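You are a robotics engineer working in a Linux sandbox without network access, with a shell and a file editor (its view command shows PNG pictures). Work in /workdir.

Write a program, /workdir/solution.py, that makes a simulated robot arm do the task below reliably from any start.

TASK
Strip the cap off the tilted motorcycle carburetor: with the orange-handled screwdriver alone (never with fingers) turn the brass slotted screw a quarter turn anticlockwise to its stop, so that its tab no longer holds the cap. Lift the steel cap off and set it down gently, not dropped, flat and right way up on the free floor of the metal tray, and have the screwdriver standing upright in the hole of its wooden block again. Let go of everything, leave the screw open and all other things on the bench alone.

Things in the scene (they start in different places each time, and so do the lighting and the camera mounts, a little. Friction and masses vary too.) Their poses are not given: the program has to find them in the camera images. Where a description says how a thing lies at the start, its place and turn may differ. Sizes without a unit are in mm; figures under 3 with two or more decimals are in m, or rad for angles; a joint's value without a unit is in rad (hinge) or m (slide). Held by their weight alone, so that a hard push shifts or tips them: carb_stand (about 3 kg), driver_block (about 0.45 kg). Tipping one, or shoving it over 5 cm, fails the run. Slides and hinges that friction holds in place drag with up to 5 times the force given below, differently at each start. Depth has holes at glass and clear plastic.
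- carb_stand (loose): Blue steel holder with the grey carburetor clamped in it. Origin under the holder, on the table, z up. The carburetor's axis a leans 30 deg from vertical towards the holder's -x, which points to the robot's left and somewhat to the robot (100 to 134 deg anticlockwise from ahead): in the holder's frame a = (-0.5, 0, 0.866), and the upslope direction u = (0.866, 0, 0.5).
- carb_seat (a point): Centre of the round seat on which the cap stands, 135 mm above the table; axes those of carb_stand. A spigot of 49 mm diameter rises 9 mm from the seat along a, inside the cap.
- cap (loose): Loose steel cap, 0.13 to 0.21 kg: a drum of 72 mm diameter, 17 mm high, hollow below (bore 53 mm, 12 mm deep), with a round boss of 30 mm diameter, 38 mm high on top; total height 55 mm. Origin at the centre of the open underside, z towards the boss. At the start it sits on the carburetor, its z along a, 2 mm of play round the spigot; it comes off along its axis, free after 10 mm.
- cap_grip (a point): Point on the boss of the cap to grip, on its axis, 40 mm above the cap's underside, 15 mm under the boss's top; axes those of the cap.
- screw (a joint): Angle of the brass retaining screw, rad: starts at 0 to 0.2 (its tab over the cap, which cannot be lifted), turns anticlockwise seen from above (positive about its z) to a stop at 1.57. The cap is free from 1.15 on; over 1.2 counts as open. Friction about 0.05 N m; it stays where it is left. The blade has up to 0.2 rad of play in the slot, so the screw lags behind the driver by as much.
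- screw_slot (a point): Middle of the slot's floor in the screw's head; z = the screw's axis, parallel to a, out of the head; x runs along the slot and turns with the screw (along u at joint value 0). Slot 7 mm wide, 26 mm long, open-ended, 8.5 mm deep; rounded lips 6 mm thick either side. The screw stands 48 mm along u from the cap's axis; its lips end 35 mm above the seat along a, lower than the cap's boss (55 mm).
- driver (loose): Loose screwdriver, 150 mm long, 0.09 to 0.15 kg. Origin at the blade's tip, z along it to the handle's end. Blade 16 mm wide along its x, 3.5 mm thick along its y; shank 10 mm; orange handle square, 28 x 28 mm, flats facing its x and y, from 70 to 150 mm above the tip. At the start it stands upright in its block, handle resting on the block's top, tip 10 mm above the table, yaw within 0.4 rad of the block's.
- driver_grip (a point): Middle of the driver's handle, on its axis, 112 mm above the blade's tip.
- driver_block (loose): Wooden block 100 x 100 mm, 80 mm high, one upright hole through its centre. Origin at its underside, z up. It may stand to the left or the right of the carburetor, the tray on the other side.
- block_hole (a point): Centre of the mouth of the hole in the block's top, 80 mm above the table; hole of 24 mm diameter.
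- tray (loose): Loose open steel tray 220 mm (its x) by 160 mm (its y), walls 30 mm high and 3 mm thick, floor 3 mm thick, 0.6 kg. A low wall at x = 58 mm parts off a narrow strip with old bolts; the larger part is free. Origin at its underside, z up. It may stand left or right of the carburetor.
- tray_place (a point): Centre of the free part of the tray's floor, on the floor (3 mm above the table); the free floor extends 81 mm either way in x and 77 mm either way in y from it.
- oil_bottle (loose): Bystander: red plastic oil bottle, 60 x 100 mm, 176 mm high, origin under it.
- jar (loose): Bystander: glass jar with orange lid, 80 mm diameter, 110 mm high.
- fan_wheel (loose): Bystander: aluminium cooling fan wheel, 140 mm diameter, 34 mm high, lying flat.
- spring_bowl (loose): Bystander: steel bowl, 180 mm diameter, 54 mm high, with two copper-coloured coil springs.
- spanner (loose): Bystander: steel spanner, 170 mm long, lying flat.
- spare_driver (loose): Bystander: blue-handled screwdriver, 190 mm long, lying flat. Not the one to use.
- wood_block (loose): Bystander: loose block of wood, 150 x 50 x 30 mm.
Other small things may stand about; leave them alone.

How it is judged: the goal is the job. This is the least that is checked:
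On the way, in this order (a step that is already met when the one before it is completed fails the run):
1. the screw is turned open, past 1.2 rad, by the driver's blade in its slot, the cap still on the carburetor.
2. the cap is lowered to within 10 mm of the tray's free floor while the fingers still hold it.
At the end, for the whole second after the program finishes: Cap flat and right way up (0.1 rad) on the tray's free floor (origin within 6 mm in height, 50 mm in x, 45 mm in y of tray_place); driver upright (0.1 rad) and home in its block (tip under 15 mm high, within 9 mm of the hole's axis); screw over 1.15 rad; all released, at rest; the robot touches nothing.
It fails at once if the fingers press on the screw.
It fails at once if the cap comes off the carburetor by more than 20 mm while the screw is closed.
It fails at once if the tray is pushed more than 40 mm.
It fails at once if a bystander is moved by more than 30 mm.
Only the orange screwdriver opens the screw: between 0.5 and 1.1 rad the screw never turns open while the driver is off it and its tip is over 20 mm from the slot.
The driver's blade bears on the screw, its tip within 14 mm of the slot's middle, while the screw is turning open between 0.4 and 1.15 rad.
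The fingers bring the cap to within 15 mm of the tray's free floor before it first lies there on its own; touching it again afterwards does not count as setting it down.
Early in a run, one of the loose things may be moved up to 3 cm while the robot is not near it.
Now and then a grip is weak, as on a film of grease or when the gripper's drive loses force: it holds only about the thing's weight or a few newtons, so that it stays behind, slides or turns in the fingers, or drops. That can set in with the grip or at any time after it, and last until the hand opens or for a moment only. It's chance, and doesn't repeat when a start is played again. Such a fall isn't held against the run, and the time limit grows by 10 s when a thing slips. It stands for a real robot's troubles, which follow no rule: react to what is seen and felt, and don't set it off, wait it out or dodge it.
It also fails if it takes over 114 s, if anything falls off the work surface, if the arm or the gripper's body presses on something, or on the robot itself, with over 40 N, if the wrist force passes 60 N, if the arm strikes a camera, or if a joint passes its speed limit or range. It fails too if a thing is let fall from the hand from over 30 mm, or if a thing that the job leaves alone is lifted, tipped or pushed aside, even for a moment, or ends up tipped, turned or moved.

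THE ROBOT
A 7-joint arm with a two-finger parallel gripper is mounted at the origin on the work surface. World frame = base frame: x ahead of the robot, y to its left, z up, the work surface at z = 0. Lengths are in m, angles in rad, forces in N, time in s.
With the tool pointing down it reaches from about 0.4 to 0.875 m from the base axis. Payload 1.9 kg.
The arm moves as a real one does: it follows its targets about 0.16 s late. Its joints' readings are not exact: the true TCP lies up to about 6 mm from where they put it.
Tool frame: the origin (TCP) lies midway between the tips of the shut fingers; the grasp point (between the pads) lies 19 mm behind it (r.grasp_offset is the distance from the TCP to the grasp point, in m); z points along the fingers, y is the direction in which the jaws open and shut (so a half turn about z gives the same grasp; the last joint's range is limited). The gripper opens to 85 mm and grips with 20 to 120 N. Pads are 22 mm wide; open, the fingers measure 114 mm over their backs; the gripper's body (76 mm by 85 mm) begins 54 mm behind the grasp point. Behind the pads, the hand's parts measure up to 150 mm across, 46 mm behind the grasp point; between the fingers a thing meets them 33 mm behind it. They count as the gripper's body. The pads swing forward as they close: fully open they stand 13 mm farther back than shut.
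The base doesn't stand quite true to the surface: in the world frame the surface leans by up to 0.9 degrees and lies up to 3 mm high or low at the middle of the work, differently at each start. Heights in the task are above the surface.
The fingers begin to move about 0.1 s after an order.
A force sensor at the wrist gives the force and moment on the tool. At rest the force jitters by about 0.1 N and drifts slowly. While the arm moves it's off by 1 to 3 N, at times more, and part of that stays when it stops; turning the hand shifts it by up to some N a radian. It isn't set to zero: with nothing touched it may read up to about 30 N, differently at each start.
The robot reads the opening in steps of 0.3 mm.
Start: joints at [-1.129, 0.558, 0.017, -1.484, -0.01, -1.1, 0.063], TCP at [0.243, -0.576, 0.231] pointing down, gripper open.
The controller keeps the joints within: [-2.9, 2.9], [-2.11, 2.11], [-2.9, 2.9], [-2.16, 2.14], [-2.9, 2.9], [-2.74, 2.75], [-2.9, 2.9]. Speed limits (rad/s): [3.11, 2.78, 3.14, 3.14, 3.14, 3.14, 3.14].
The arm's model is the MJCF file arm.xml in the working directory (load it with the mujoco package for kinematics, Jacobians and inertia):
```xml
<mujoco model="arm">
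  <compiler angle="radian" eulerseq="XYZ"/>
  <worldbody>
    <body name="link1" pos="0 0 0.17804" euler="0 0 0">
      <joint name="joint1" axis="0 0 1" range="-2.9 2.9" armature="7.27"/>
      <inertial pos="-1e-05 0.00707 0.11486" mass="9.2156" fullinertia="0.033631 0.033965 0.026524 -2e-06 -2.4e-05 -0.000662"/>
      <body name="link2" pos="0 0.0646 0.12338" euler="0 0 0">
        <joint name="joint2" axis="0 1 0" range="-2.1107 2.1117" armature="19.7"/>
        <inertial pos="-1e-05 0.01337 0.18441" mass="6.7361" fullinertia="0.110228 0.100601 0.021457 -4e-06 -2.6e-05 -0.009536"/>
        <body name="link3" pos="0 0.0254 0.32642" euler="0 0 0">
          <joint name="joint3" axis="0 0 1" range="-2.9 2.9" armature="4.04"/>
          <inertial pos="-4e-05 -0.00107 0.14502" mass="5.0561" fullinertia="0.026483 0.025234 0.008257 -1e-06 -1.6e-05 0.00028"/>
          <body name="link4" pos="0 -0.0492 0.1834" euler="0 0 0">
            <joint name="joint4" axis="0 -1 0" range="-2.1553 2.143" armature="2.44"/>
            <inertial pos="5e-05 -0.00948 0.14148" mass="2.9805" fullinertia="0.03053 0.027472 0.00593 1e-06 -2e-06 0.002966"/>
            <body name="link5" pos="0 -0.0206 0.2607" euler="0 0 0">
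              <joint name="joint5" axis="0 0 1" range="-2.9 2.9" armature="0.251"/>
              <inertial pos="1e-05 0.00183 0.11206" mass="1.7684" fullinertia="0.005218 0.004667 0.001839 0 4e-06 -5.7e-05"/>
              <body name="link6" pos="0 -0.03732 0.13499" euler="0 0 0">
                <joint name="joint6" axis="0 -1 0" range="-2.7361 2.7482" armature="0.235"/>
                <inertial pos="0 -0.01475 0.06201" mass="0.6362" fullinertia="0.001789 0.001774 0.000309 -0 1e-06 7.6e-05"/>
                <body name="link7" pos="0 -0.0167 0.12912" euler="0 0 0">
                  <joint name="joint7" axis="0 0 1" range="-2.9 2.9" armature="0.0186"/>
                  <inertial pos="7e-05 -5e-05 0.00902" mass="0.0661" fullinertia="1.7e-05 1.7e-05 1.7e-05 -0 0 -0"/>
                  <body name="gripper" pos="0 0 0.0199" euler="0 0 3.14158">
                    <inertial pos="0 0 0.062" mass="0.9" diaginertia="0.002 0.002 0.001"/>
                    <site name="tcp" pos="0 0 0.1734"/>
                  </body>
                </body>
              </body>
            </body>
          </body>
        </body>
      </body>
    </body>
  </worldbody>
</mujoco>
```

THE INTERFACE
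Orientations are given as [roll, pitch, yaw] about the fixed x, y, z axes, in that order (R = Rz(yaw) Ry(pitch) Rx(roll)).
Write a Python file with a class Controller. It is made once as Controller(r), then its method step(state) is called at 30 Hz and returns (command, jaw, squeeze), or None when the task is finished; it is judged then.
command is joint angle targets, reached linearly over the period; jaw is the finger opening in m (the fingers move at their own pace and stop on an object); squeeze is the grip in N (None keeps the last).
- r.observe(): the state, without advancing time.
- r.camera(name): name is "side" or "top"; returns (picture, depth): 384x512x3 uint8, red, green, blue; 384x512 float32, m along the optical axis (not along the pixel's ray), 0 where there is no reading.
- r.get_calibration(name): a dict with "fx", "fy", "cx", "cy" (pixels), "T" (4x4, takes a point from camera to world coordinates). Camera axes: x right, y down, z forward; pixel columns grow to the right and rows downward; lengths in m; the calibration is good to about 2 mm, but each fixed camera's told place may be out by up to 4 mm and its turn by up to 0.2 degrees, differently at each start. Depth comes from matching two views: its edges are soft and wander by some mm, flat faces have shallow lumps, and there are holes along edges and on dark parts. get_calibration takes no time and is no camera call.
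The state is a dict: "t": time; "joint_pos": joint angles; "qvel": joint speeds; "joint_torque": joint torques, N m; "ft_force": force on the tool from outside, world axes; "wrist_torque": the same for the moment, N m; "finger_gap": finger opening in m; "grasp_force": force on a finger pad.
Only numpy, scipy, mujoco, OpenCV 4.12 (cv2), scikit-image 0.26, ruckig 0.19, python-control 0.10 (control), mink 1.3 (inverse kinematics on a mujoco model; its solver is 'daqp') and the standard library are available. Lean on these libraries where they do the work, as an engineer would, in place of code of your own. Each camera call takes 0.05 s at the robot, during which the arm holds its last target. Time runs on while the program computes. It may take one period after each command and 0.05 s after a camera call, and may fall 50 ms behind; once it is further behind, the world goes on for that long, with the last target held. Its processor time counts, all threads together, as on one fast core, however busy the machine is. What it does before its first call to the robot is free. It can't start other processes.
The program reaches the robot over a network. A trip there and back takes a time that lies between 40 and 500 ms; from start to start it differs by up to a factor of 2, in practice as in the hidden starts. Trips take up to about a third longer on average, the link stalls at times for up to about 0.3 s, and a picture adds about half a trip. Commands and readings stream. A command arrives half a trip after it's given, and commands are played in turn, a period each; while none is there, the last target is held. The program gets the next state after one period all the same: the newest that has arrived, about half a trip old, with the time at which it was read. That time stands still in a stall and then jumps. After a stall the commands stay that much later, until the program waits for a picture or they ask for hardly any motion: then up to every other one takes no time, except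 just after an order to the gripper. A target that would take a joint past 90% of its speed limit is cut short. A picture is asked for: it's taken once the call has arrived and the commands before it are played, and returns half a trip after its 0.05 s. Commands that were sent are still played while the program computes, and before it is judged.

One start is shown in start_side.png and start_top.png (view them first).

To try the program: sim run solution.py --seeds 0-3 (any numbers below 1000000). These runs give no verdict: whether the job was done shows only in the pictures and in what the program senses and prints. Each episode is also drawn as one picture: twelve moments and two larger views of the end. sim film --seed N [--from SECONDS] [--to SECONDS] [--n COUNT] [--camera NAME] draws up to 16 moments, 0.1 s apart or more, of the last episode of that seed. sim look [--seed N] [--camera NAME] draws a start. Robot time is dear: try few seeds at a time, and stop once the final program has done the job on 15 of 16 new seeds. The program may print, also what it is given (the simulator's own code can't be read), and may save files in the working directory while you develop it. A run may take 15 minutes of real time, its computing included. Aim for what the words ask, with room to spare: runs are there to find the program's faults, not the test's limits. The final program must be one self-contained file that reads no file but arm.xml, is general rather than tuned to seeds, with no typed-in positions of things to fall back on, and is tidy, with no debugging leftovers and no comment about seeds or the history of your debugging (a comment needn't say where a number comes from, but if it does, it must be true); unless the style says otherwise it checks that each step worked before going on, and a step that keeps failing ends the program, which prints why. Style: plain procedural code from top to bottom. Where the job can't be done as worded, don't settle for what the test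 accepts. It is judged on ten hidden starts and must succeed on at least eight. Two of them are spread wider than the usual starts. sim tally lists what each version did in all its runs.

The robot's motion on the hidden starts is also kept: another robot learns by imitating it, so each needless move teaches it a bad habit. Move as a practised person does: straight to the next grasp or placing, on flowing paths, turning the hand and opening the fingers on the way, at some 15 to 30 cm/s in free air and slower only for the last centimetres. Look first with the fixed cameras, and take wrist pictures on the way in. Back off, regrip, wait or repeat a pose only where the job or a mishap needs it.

View /workdir/start_side.png

View /workdir/start_top.png

```bash
cd /workdir; ls -la; sim --help; sim run --help; sim look --help; sim film --help; nproc; python -V
```

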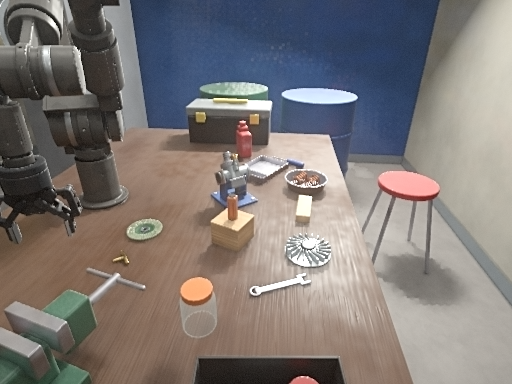

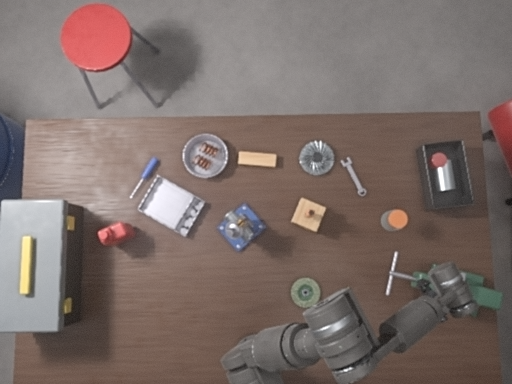

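```text
total 544
drwxr-xr-x  3 agent agent   4096 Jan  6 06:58 .
drwxr-xr-x 23 root  root    4096 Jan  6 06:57 ..
-rw-r--r--  1 agent agent   2421 Jan  1  1970 arm.xml
drwxr-xr-x  2 agent agent   4096 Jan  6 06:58 pics
-rw-r--r--  1 agent agent 274664 Jan  1  1970 start_side.png
-rw-r--r--  1 agent agent 261629 Jan  1  1970 start_top.png
usage: sim [-h] {run,look,film,tally} ...

positional arguments:
  {run,look,film,tally}

options:
  -h, --help            show this help message and exit
usage: sim run [-h] [--seeds SEEDS] [--film] program

positional arguments:
  program

options:
  -h, --help     show this help message and exit
  --seeds SEEDS
  --film
usage: sim look [-h] [--seed SEED] [--camera CAMERA]

options:
  -h, --help       show this help message and exit
  --seed SEED
  --camera CAMERA
usage: sim film [-h] [--seed SEED] [--from START] [--to STOP] [--n N]
                [--camera CAMERA]

options:
  -h, --help       show this help message and exit
  --seed SEED
  --from START
  --to STOP
  --n N
  --camera CAMERA
4
Python 3.13.15
```

```bash
cd /workdir; mkdir -p data; cat > grab.py <<'E'
import numpy as np, time, os, glob
class Controller:
    def __init__(s,r):
        s.r=r
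        st=r.observe(); print(st, r.grasp_offset, [a for a in dir(r) if not a.startswith('_')])
        d={}
        for k in range(3):
            for c in ('top','side'):
                im,dp=r.camera(c); d[f'{c}_im{k}']=im; d[f'{c}_d{k}']=dp
                print(r.observe()['t'])
        for c in ('top','side'):
            cal=r.get_calibration(c); d[c+'_K']=np.array([cal[x] for x in ('fx','fy','cx','cy')]); d[c+'_T']=np.array(cal['T'])
        n=len(glob.glob('/workdir/data/s*.npz'))
        np.savez_compressed(f'/workdir/data/s{n}.npz',**d)
        print(n,d['top_K'],d['top_T'],d['side_K'],d['side_T'])
    def step(s,st): return None
E
time sim run grab.py --seeds 0-0; ls pics data; sim tally
```

```text
seed 0: ran (3.98 s, 0.4 s of it while the program computed)
  peaks (forces smoothed over 0.04 s; joint_speed as a share of its limit): {'wrist_N': 0.04, 'joint_speed': 0.0}
  printed:
    {'t': 0.0, 'joint_pos': array([-1.12879866,  0.55887802,  0.01740784, -1.48482695, -0.01020589,
           -1.09961702,  0.06261181]), 'qvel': array([-2.05218155e-03, -9.36641987e-04, -1.74880937e-03, -2.85123885e-04,
            1.24437372e-03,  3.07931892e-03,  9.16075854e-05]), 'joint_torque': array([-3.10332050e-01, -5.05913886e+01, -2.49300424e+00,  1.50724213e+01,
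           -7.42338413e-01,  1.65428312e-02,  5.71709315e-02]), 'ft_force': array([  6.21098146,  12.16664922, -20.39375397]), 'wrist_torque': array([ 0.39109742, -0.02169758,  0.10432621]), 'grasp_force': 0.0, 'finger_gap': 0.085412} 0.0187 ['Unreachable', 'camera', 'get_calibration', 'grasp_offset', 'observe']
    0.2583
    0.6333
    1.0583
    1.4167
    1.825
    2.1667
    0 [452.74684    452.74684    261.62730933 195.38396225] [[-0.00590914 -0.99128273  0.13161928  0.39477432]
     [-0.99995424  0.00684784  0.00668043 -0.06541524]
     [-0.0075235  -0.13157378 -0.99127783  1.82633004]
     [ 0.          0.          0.          1.        ]] [324.12721558 324.12721558 256.33082545 187.78079236] [[ 0.99614721  0.04617711 -0.07455473  0.70869527]
     [ 0.08704942 -0.4175432   0.90447779 -1.08329144]
     [ 0.01063635 -0.90748297 -0.41995419  0.60886551]
     [ 0.          0.          0.          1.        ]]
1 run
data:
s0.npz

pics:
version 1, grab.py: 1 runs, on seeds 0; peak wrist force 0 N, highest fall 0 mm, largest shift of a thing to be left alone 0 mm
The program as it stands hasn't run.

real	0m6.350s
user	0m0.026s
sys	0m0.000s
```

```bash
cd /workdir; sed -i 's/print(st, r.grasp_offset.*//; s/st=r.observe(); /st=r.observe()/; /print(r.observe/d; s/print(n,.*/print(n)/' grab.py; sim run grab.py --seeds 1-11 | grep -v peaks; sim look --seed 0; sim look --seed 0 --camera top; ls pics
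cat > view.py <<'E'
import numpy as np, cv2
for cam in ('top','side'):
    ims=[np.load(f'data/s{i}.npz')[cam+'_im0'] for i in range(12)]
    g=np.vstack([np.hstack(ims[i*4:i*4+4]) for i in range(3)])
    cv2.imwrite(f'pics/all_{cam}.png',g[...,::-1])
E
python view.py
```

```text
seed 1: ran (5.11 s, 0.38 s of it while the program computed)
  printed:
    4
seed 2: ran (4.59 s, 0.35 s of it while the program computed)
  printed:
    3
seed 3: ran (4.57 s, 0.37 s of it while the program computed)
  printed:
    2
seed 4: ran (4.17 s, 0.39 s of it while the program computed)
  printed:
    1
seed 5: ran (5.23 s, 0.37 s of it while the program computed)
  printed:
    6
seed 6: ran (4.3 s, 0.39 s of it while the program computed)
  printed:
    5
seed 7: ran (5.54 s, 0.38 s of it while the program computed)
  printed:
    7
seed 8: ran (5.14 s, 0.35 s of it while the program computed)
  printed:
    8
seed 9: ran (4.98 s, 0.38 s of it while the program computed)
  printed:
    9
seed 10: ran (4.2 s, 0.39 s of it while the program computed)
  printed:
    10
seed 11: ran (4.58 s, 0.37 s of it while the program computed)
  printed:
    11
11 run
picture: /workdir/pics/look_1.png
picture: /workdir/pics/look_2.png
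look_1.png
look_2.png
```

View /workdir/pics/all_top.png

View /workdir/pics/all_side.png

View /workdir/pics/look_1.png

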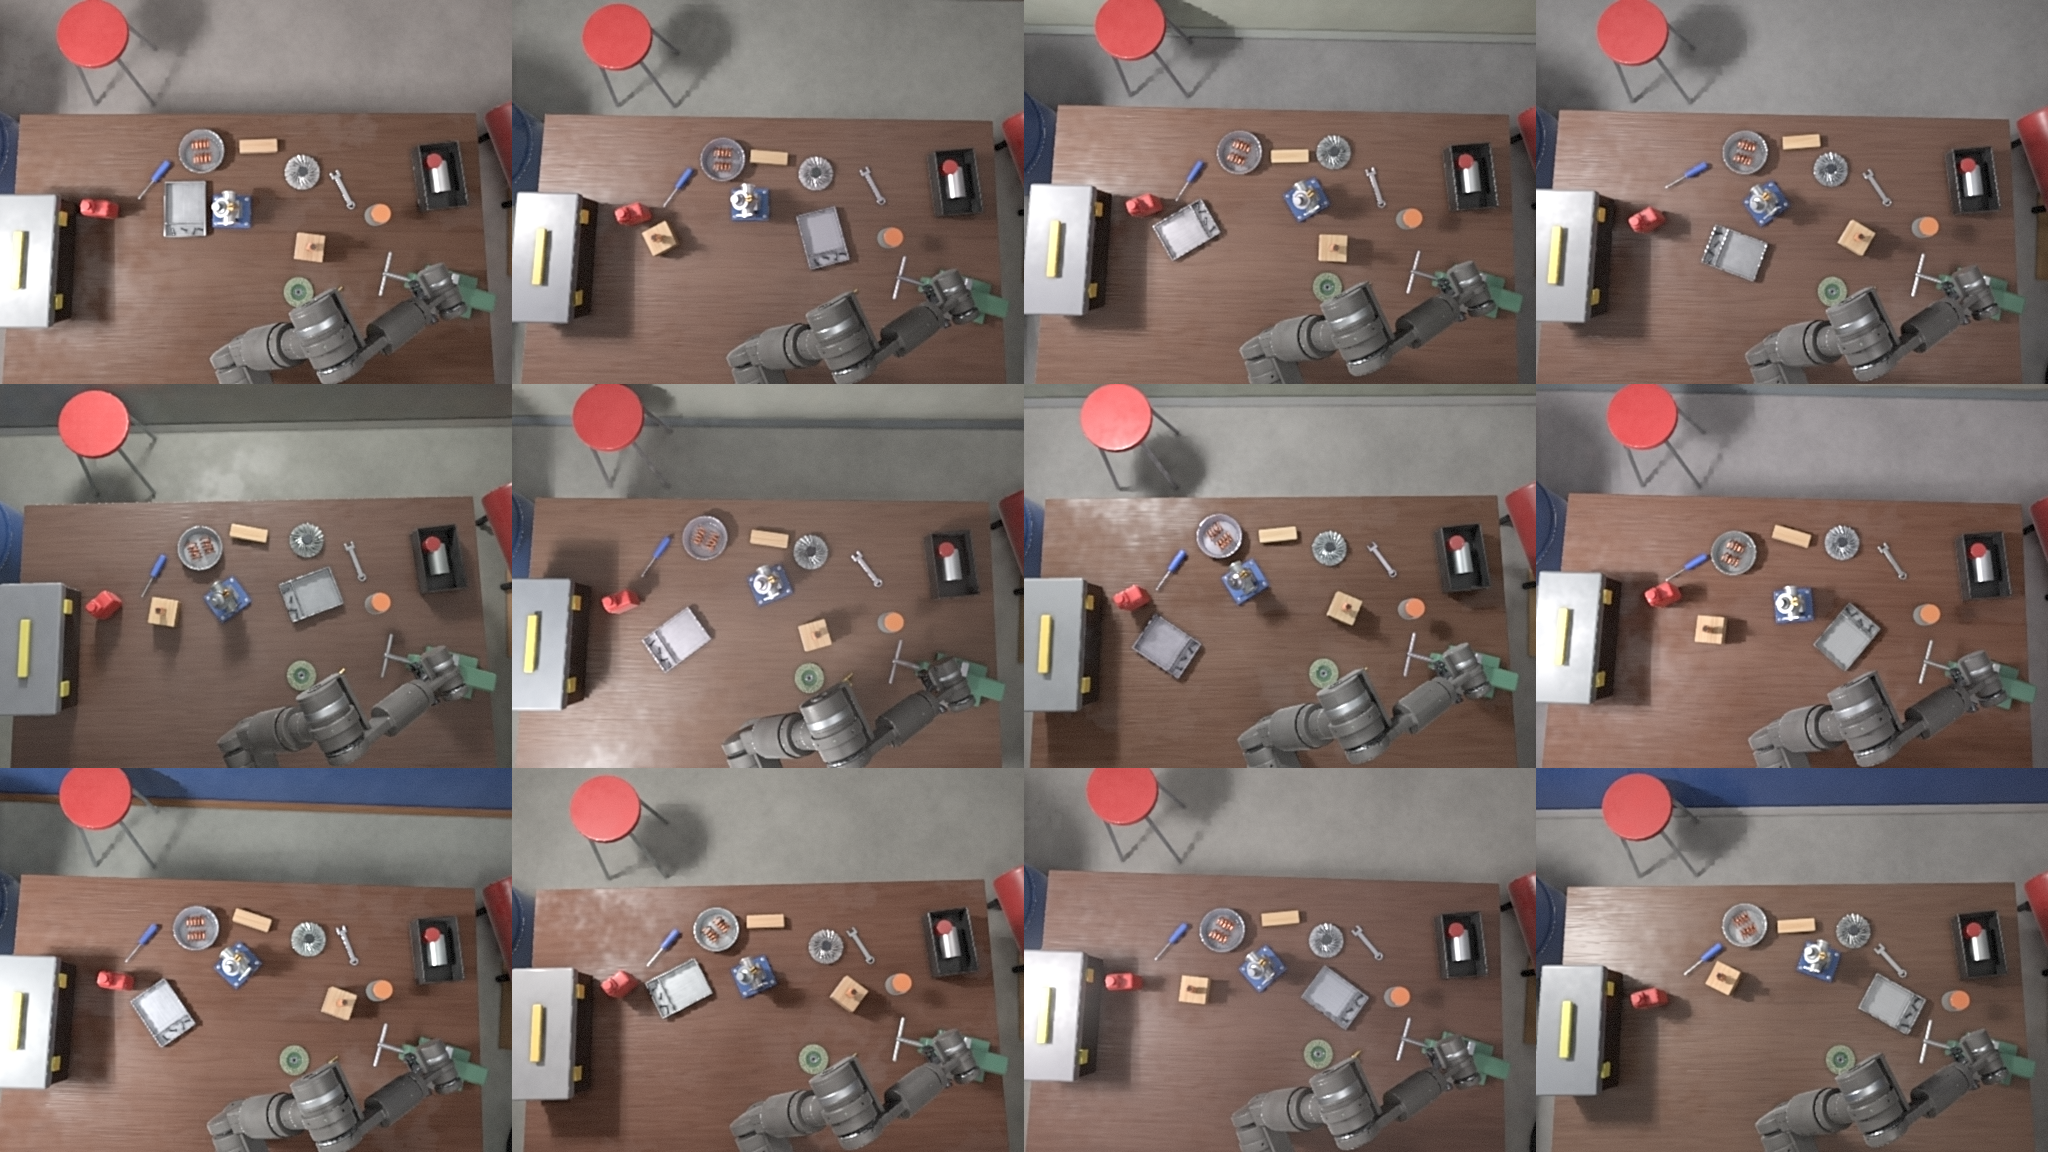

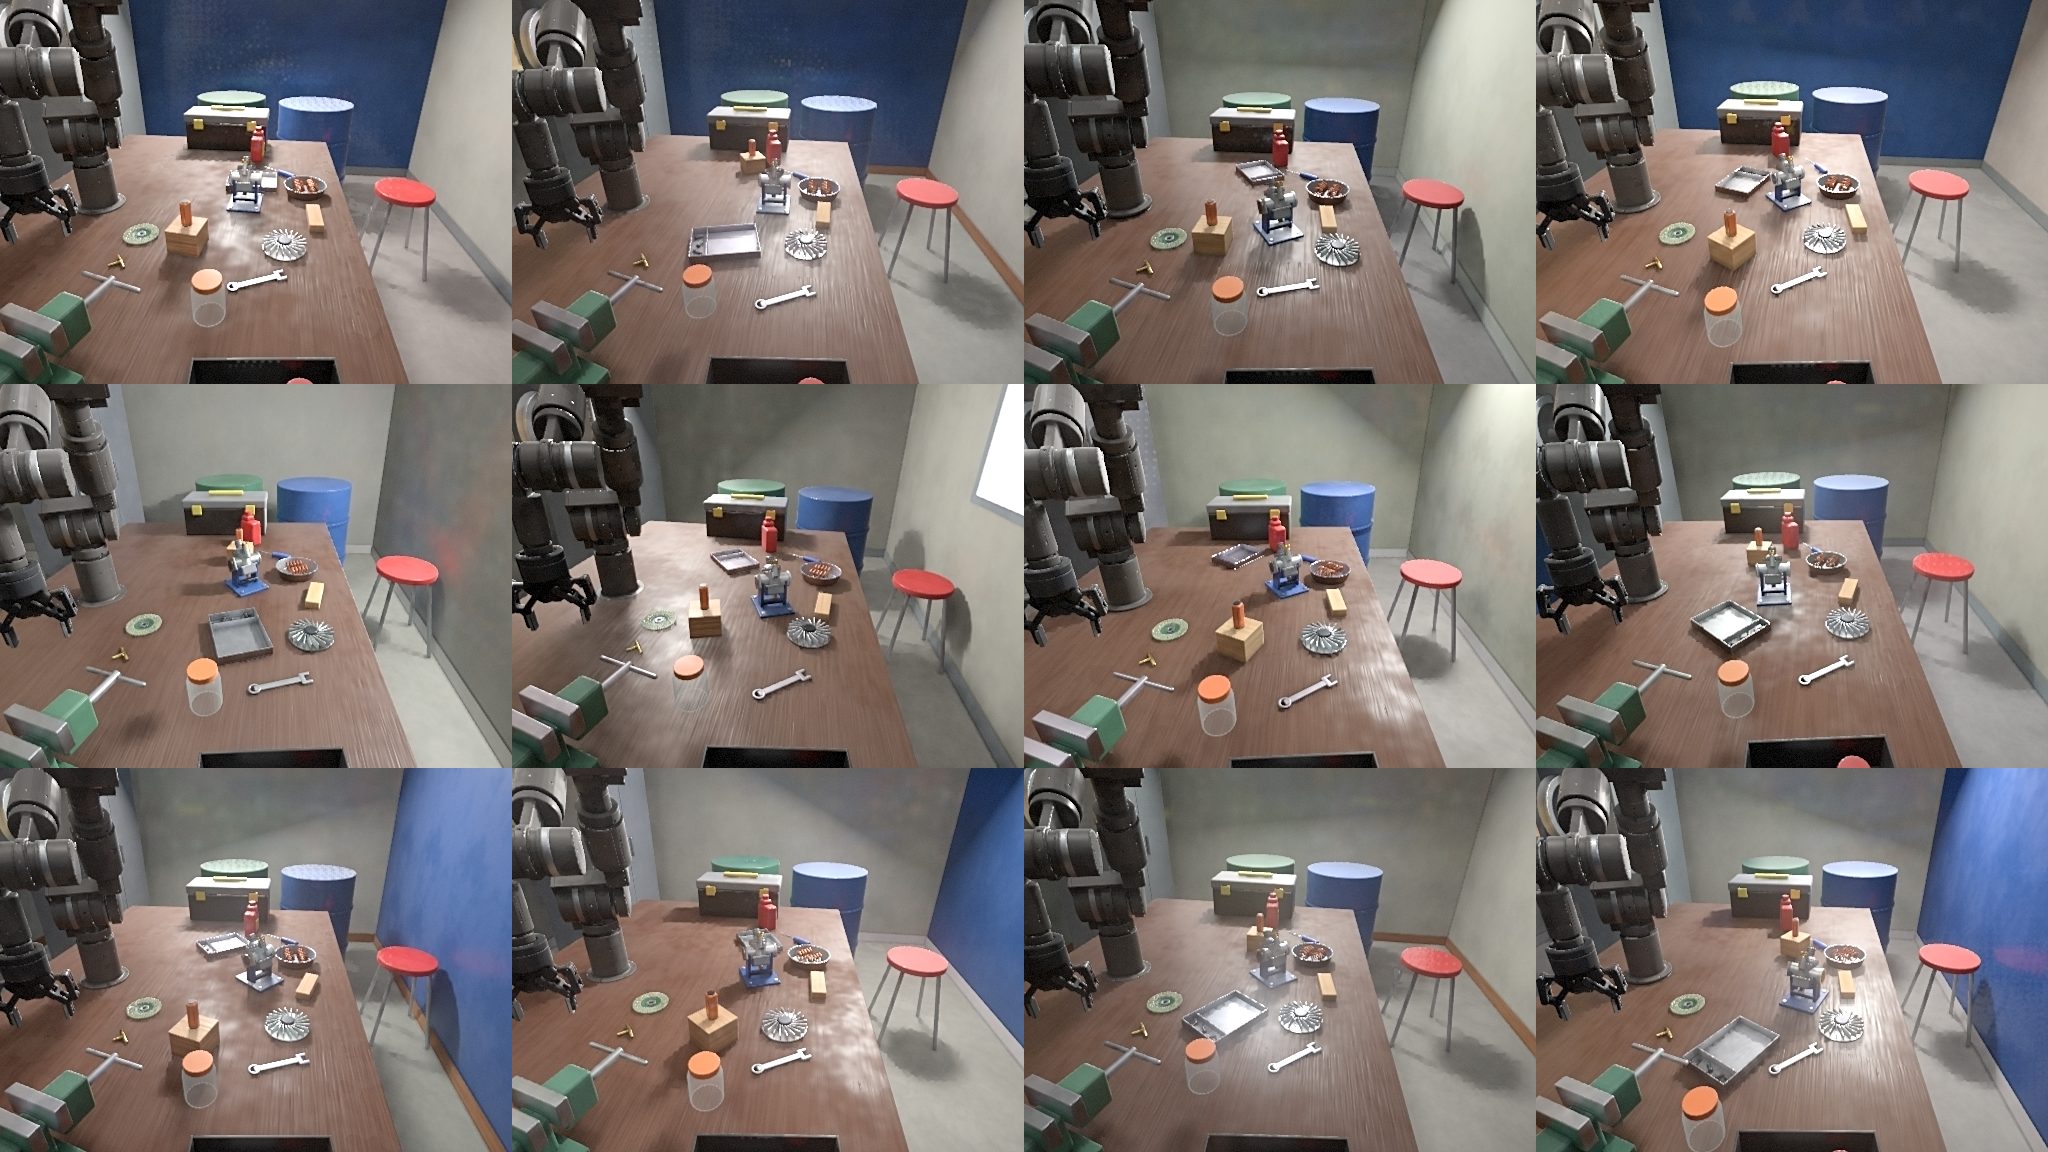

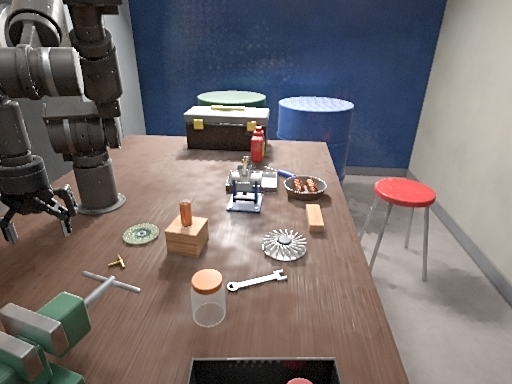

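```bash
cd /workdir; cat > common.py <<'E'
import numpy as np, cv2
def load(i): return np.load(f'data/s{i}.npz')
def cloud(d,K,T):
    v,u=np.mgrid[:384,:512]
    P=np.stack([(u-K[2])/K[0]*d,(v-K[3])/K[1]*d,d],-1)
    return P@T[:3,:3].T+T[:3,3]
def proj(p,K,T):
    c=(np.asarray(p)-T[:3,3])@T[:3,:3]
    return np.stack([c[...,0]/c[...,2]*K[0]+K[2],c[...,1]/c[...,2]*K[1]+K[3]],-1)
E
cat > view.py <<'E'
from common import *
rows=[];
for i in range(12):
    D=load(i); P=cloud(D['top_d0'],D['top_K'],D['top_T']); im=D['top_im0'].astype(int)
    m=(im[...,2]>im[...,0]+30)&(P[...,0]>.4)&(P[...,0]<.8)&(abs(P[...,1])<.22)&(D['top_d0']>0)
    c=np.median(P[m],0); print(i,c,D['top_T'][:3,3],D['side_T'][:3,3]); c[2]=.1
    row=[]
    for cam in ('top','side'):
        u,v=proj(c,D[cam+'_K'],D[cam+'_T']).astype(int)
        Pc=cloud(D[cam+'_d0'],D[cam+'_K'],D[cam+'_T'])
        sl=np.s_[v-32:v+32,u-32:u+32]
        a=cv2.resize(D[cam+'_im0'][sl][...,::-1],None,fx=7,fy=7,interpolation=cv2.INTER_CUBIC)
        z=cv2.applyColorMap(np.clip(Pc[sl][...,2]/.2*255,0,255).astype(np.uint8),cv2.COLORMAP_TURBO); z[D[cam+'_d0'][sl]==0]=0
        row+= [a,cv2.resize(z,None,fx=7,fy=7,interpolation=cv2.INTER_NEAREST)]
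    rows.append(np.hstack(row))
for k in range(3): cv2.imwrite(f'pics/z{k}.png',np.vstack(rows[4*k:4*k+4]))
E
python view.py; python -c "import matplotlib; print(matplotlib.__version__)"
```

View /workdir/pics/z0.png

View /workdir/pics/z1.png

```text
0 [0.54759441 0.02176393 0.02171838] [ 0.39477432 -0.06541524  1.82633004] [ 0.70869527 -1.08329144  0.60886551]
1 [0.57658708 0.01650289 0.01935777] [ 0.39624481 -0.04825874  1.85563613] [ 0.72948111 -1.08837669  0.64830496]
2 [ 0.59935634 -0.08678865  0.02143398] [ 0.37468421 -0.04734232  1.84506563] [ 0.67902428 -1.05887423  0.60894442]
3 [0.60963852 0.07122408 0.022601  ] [ 0.38406199 -0.04168106  1.8483584 ] [ 0.70207201 -1.06764549  0.63946578]
4 [0.56566936 0.06285914 0.02181987] [ 0.40222576 -0.03883018  1.84901271] [ 0.7158621  -1.06311756  0.6285474 ]
5 [ 0.57232799 -0.00283119  0.02219698] [ 0.4359091  -0.05915315  1.84306613] [ 0.71620954 -1.08112108  0.62521113]
6 [0.60797673 0.09315332 0.01382368] [ 0.38869246 -0.05153791  1.83694712] [ 0.69234899 -1.07481943  0.61924732]
7 [ 0.51759164 -0.0639441   0.0217488 ] [ 0.3637124  -0.07100272  1.82935883] [ 0.686169   -1.09120728  0.62331191]
8 [0.58936089 0.04477059 0.02794068] [ 0.4198364  -0.02798125  1.84134118] [ 0.72710299 -1.07459724  0.65253998]
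9 [0.6007236  0.01597767 0.01076482] [ 0.40599524 -0.03159295  1.85148798] [ 0.72847919 -1.05885423  0.64179372]
10 [0.58691152 0.03800185 0.01873313] [ 0.43382874 -0.05878963  1.85963817] [ 0.73240376 -1.06474297  0.64710266]
11 [ 0.61226415 -0.15096814  0.00840612] [ 0.37547114 -0.03867477  1.85206692] [ 0.71075772 -1.07683482  0.65824599]
3.11.2
```

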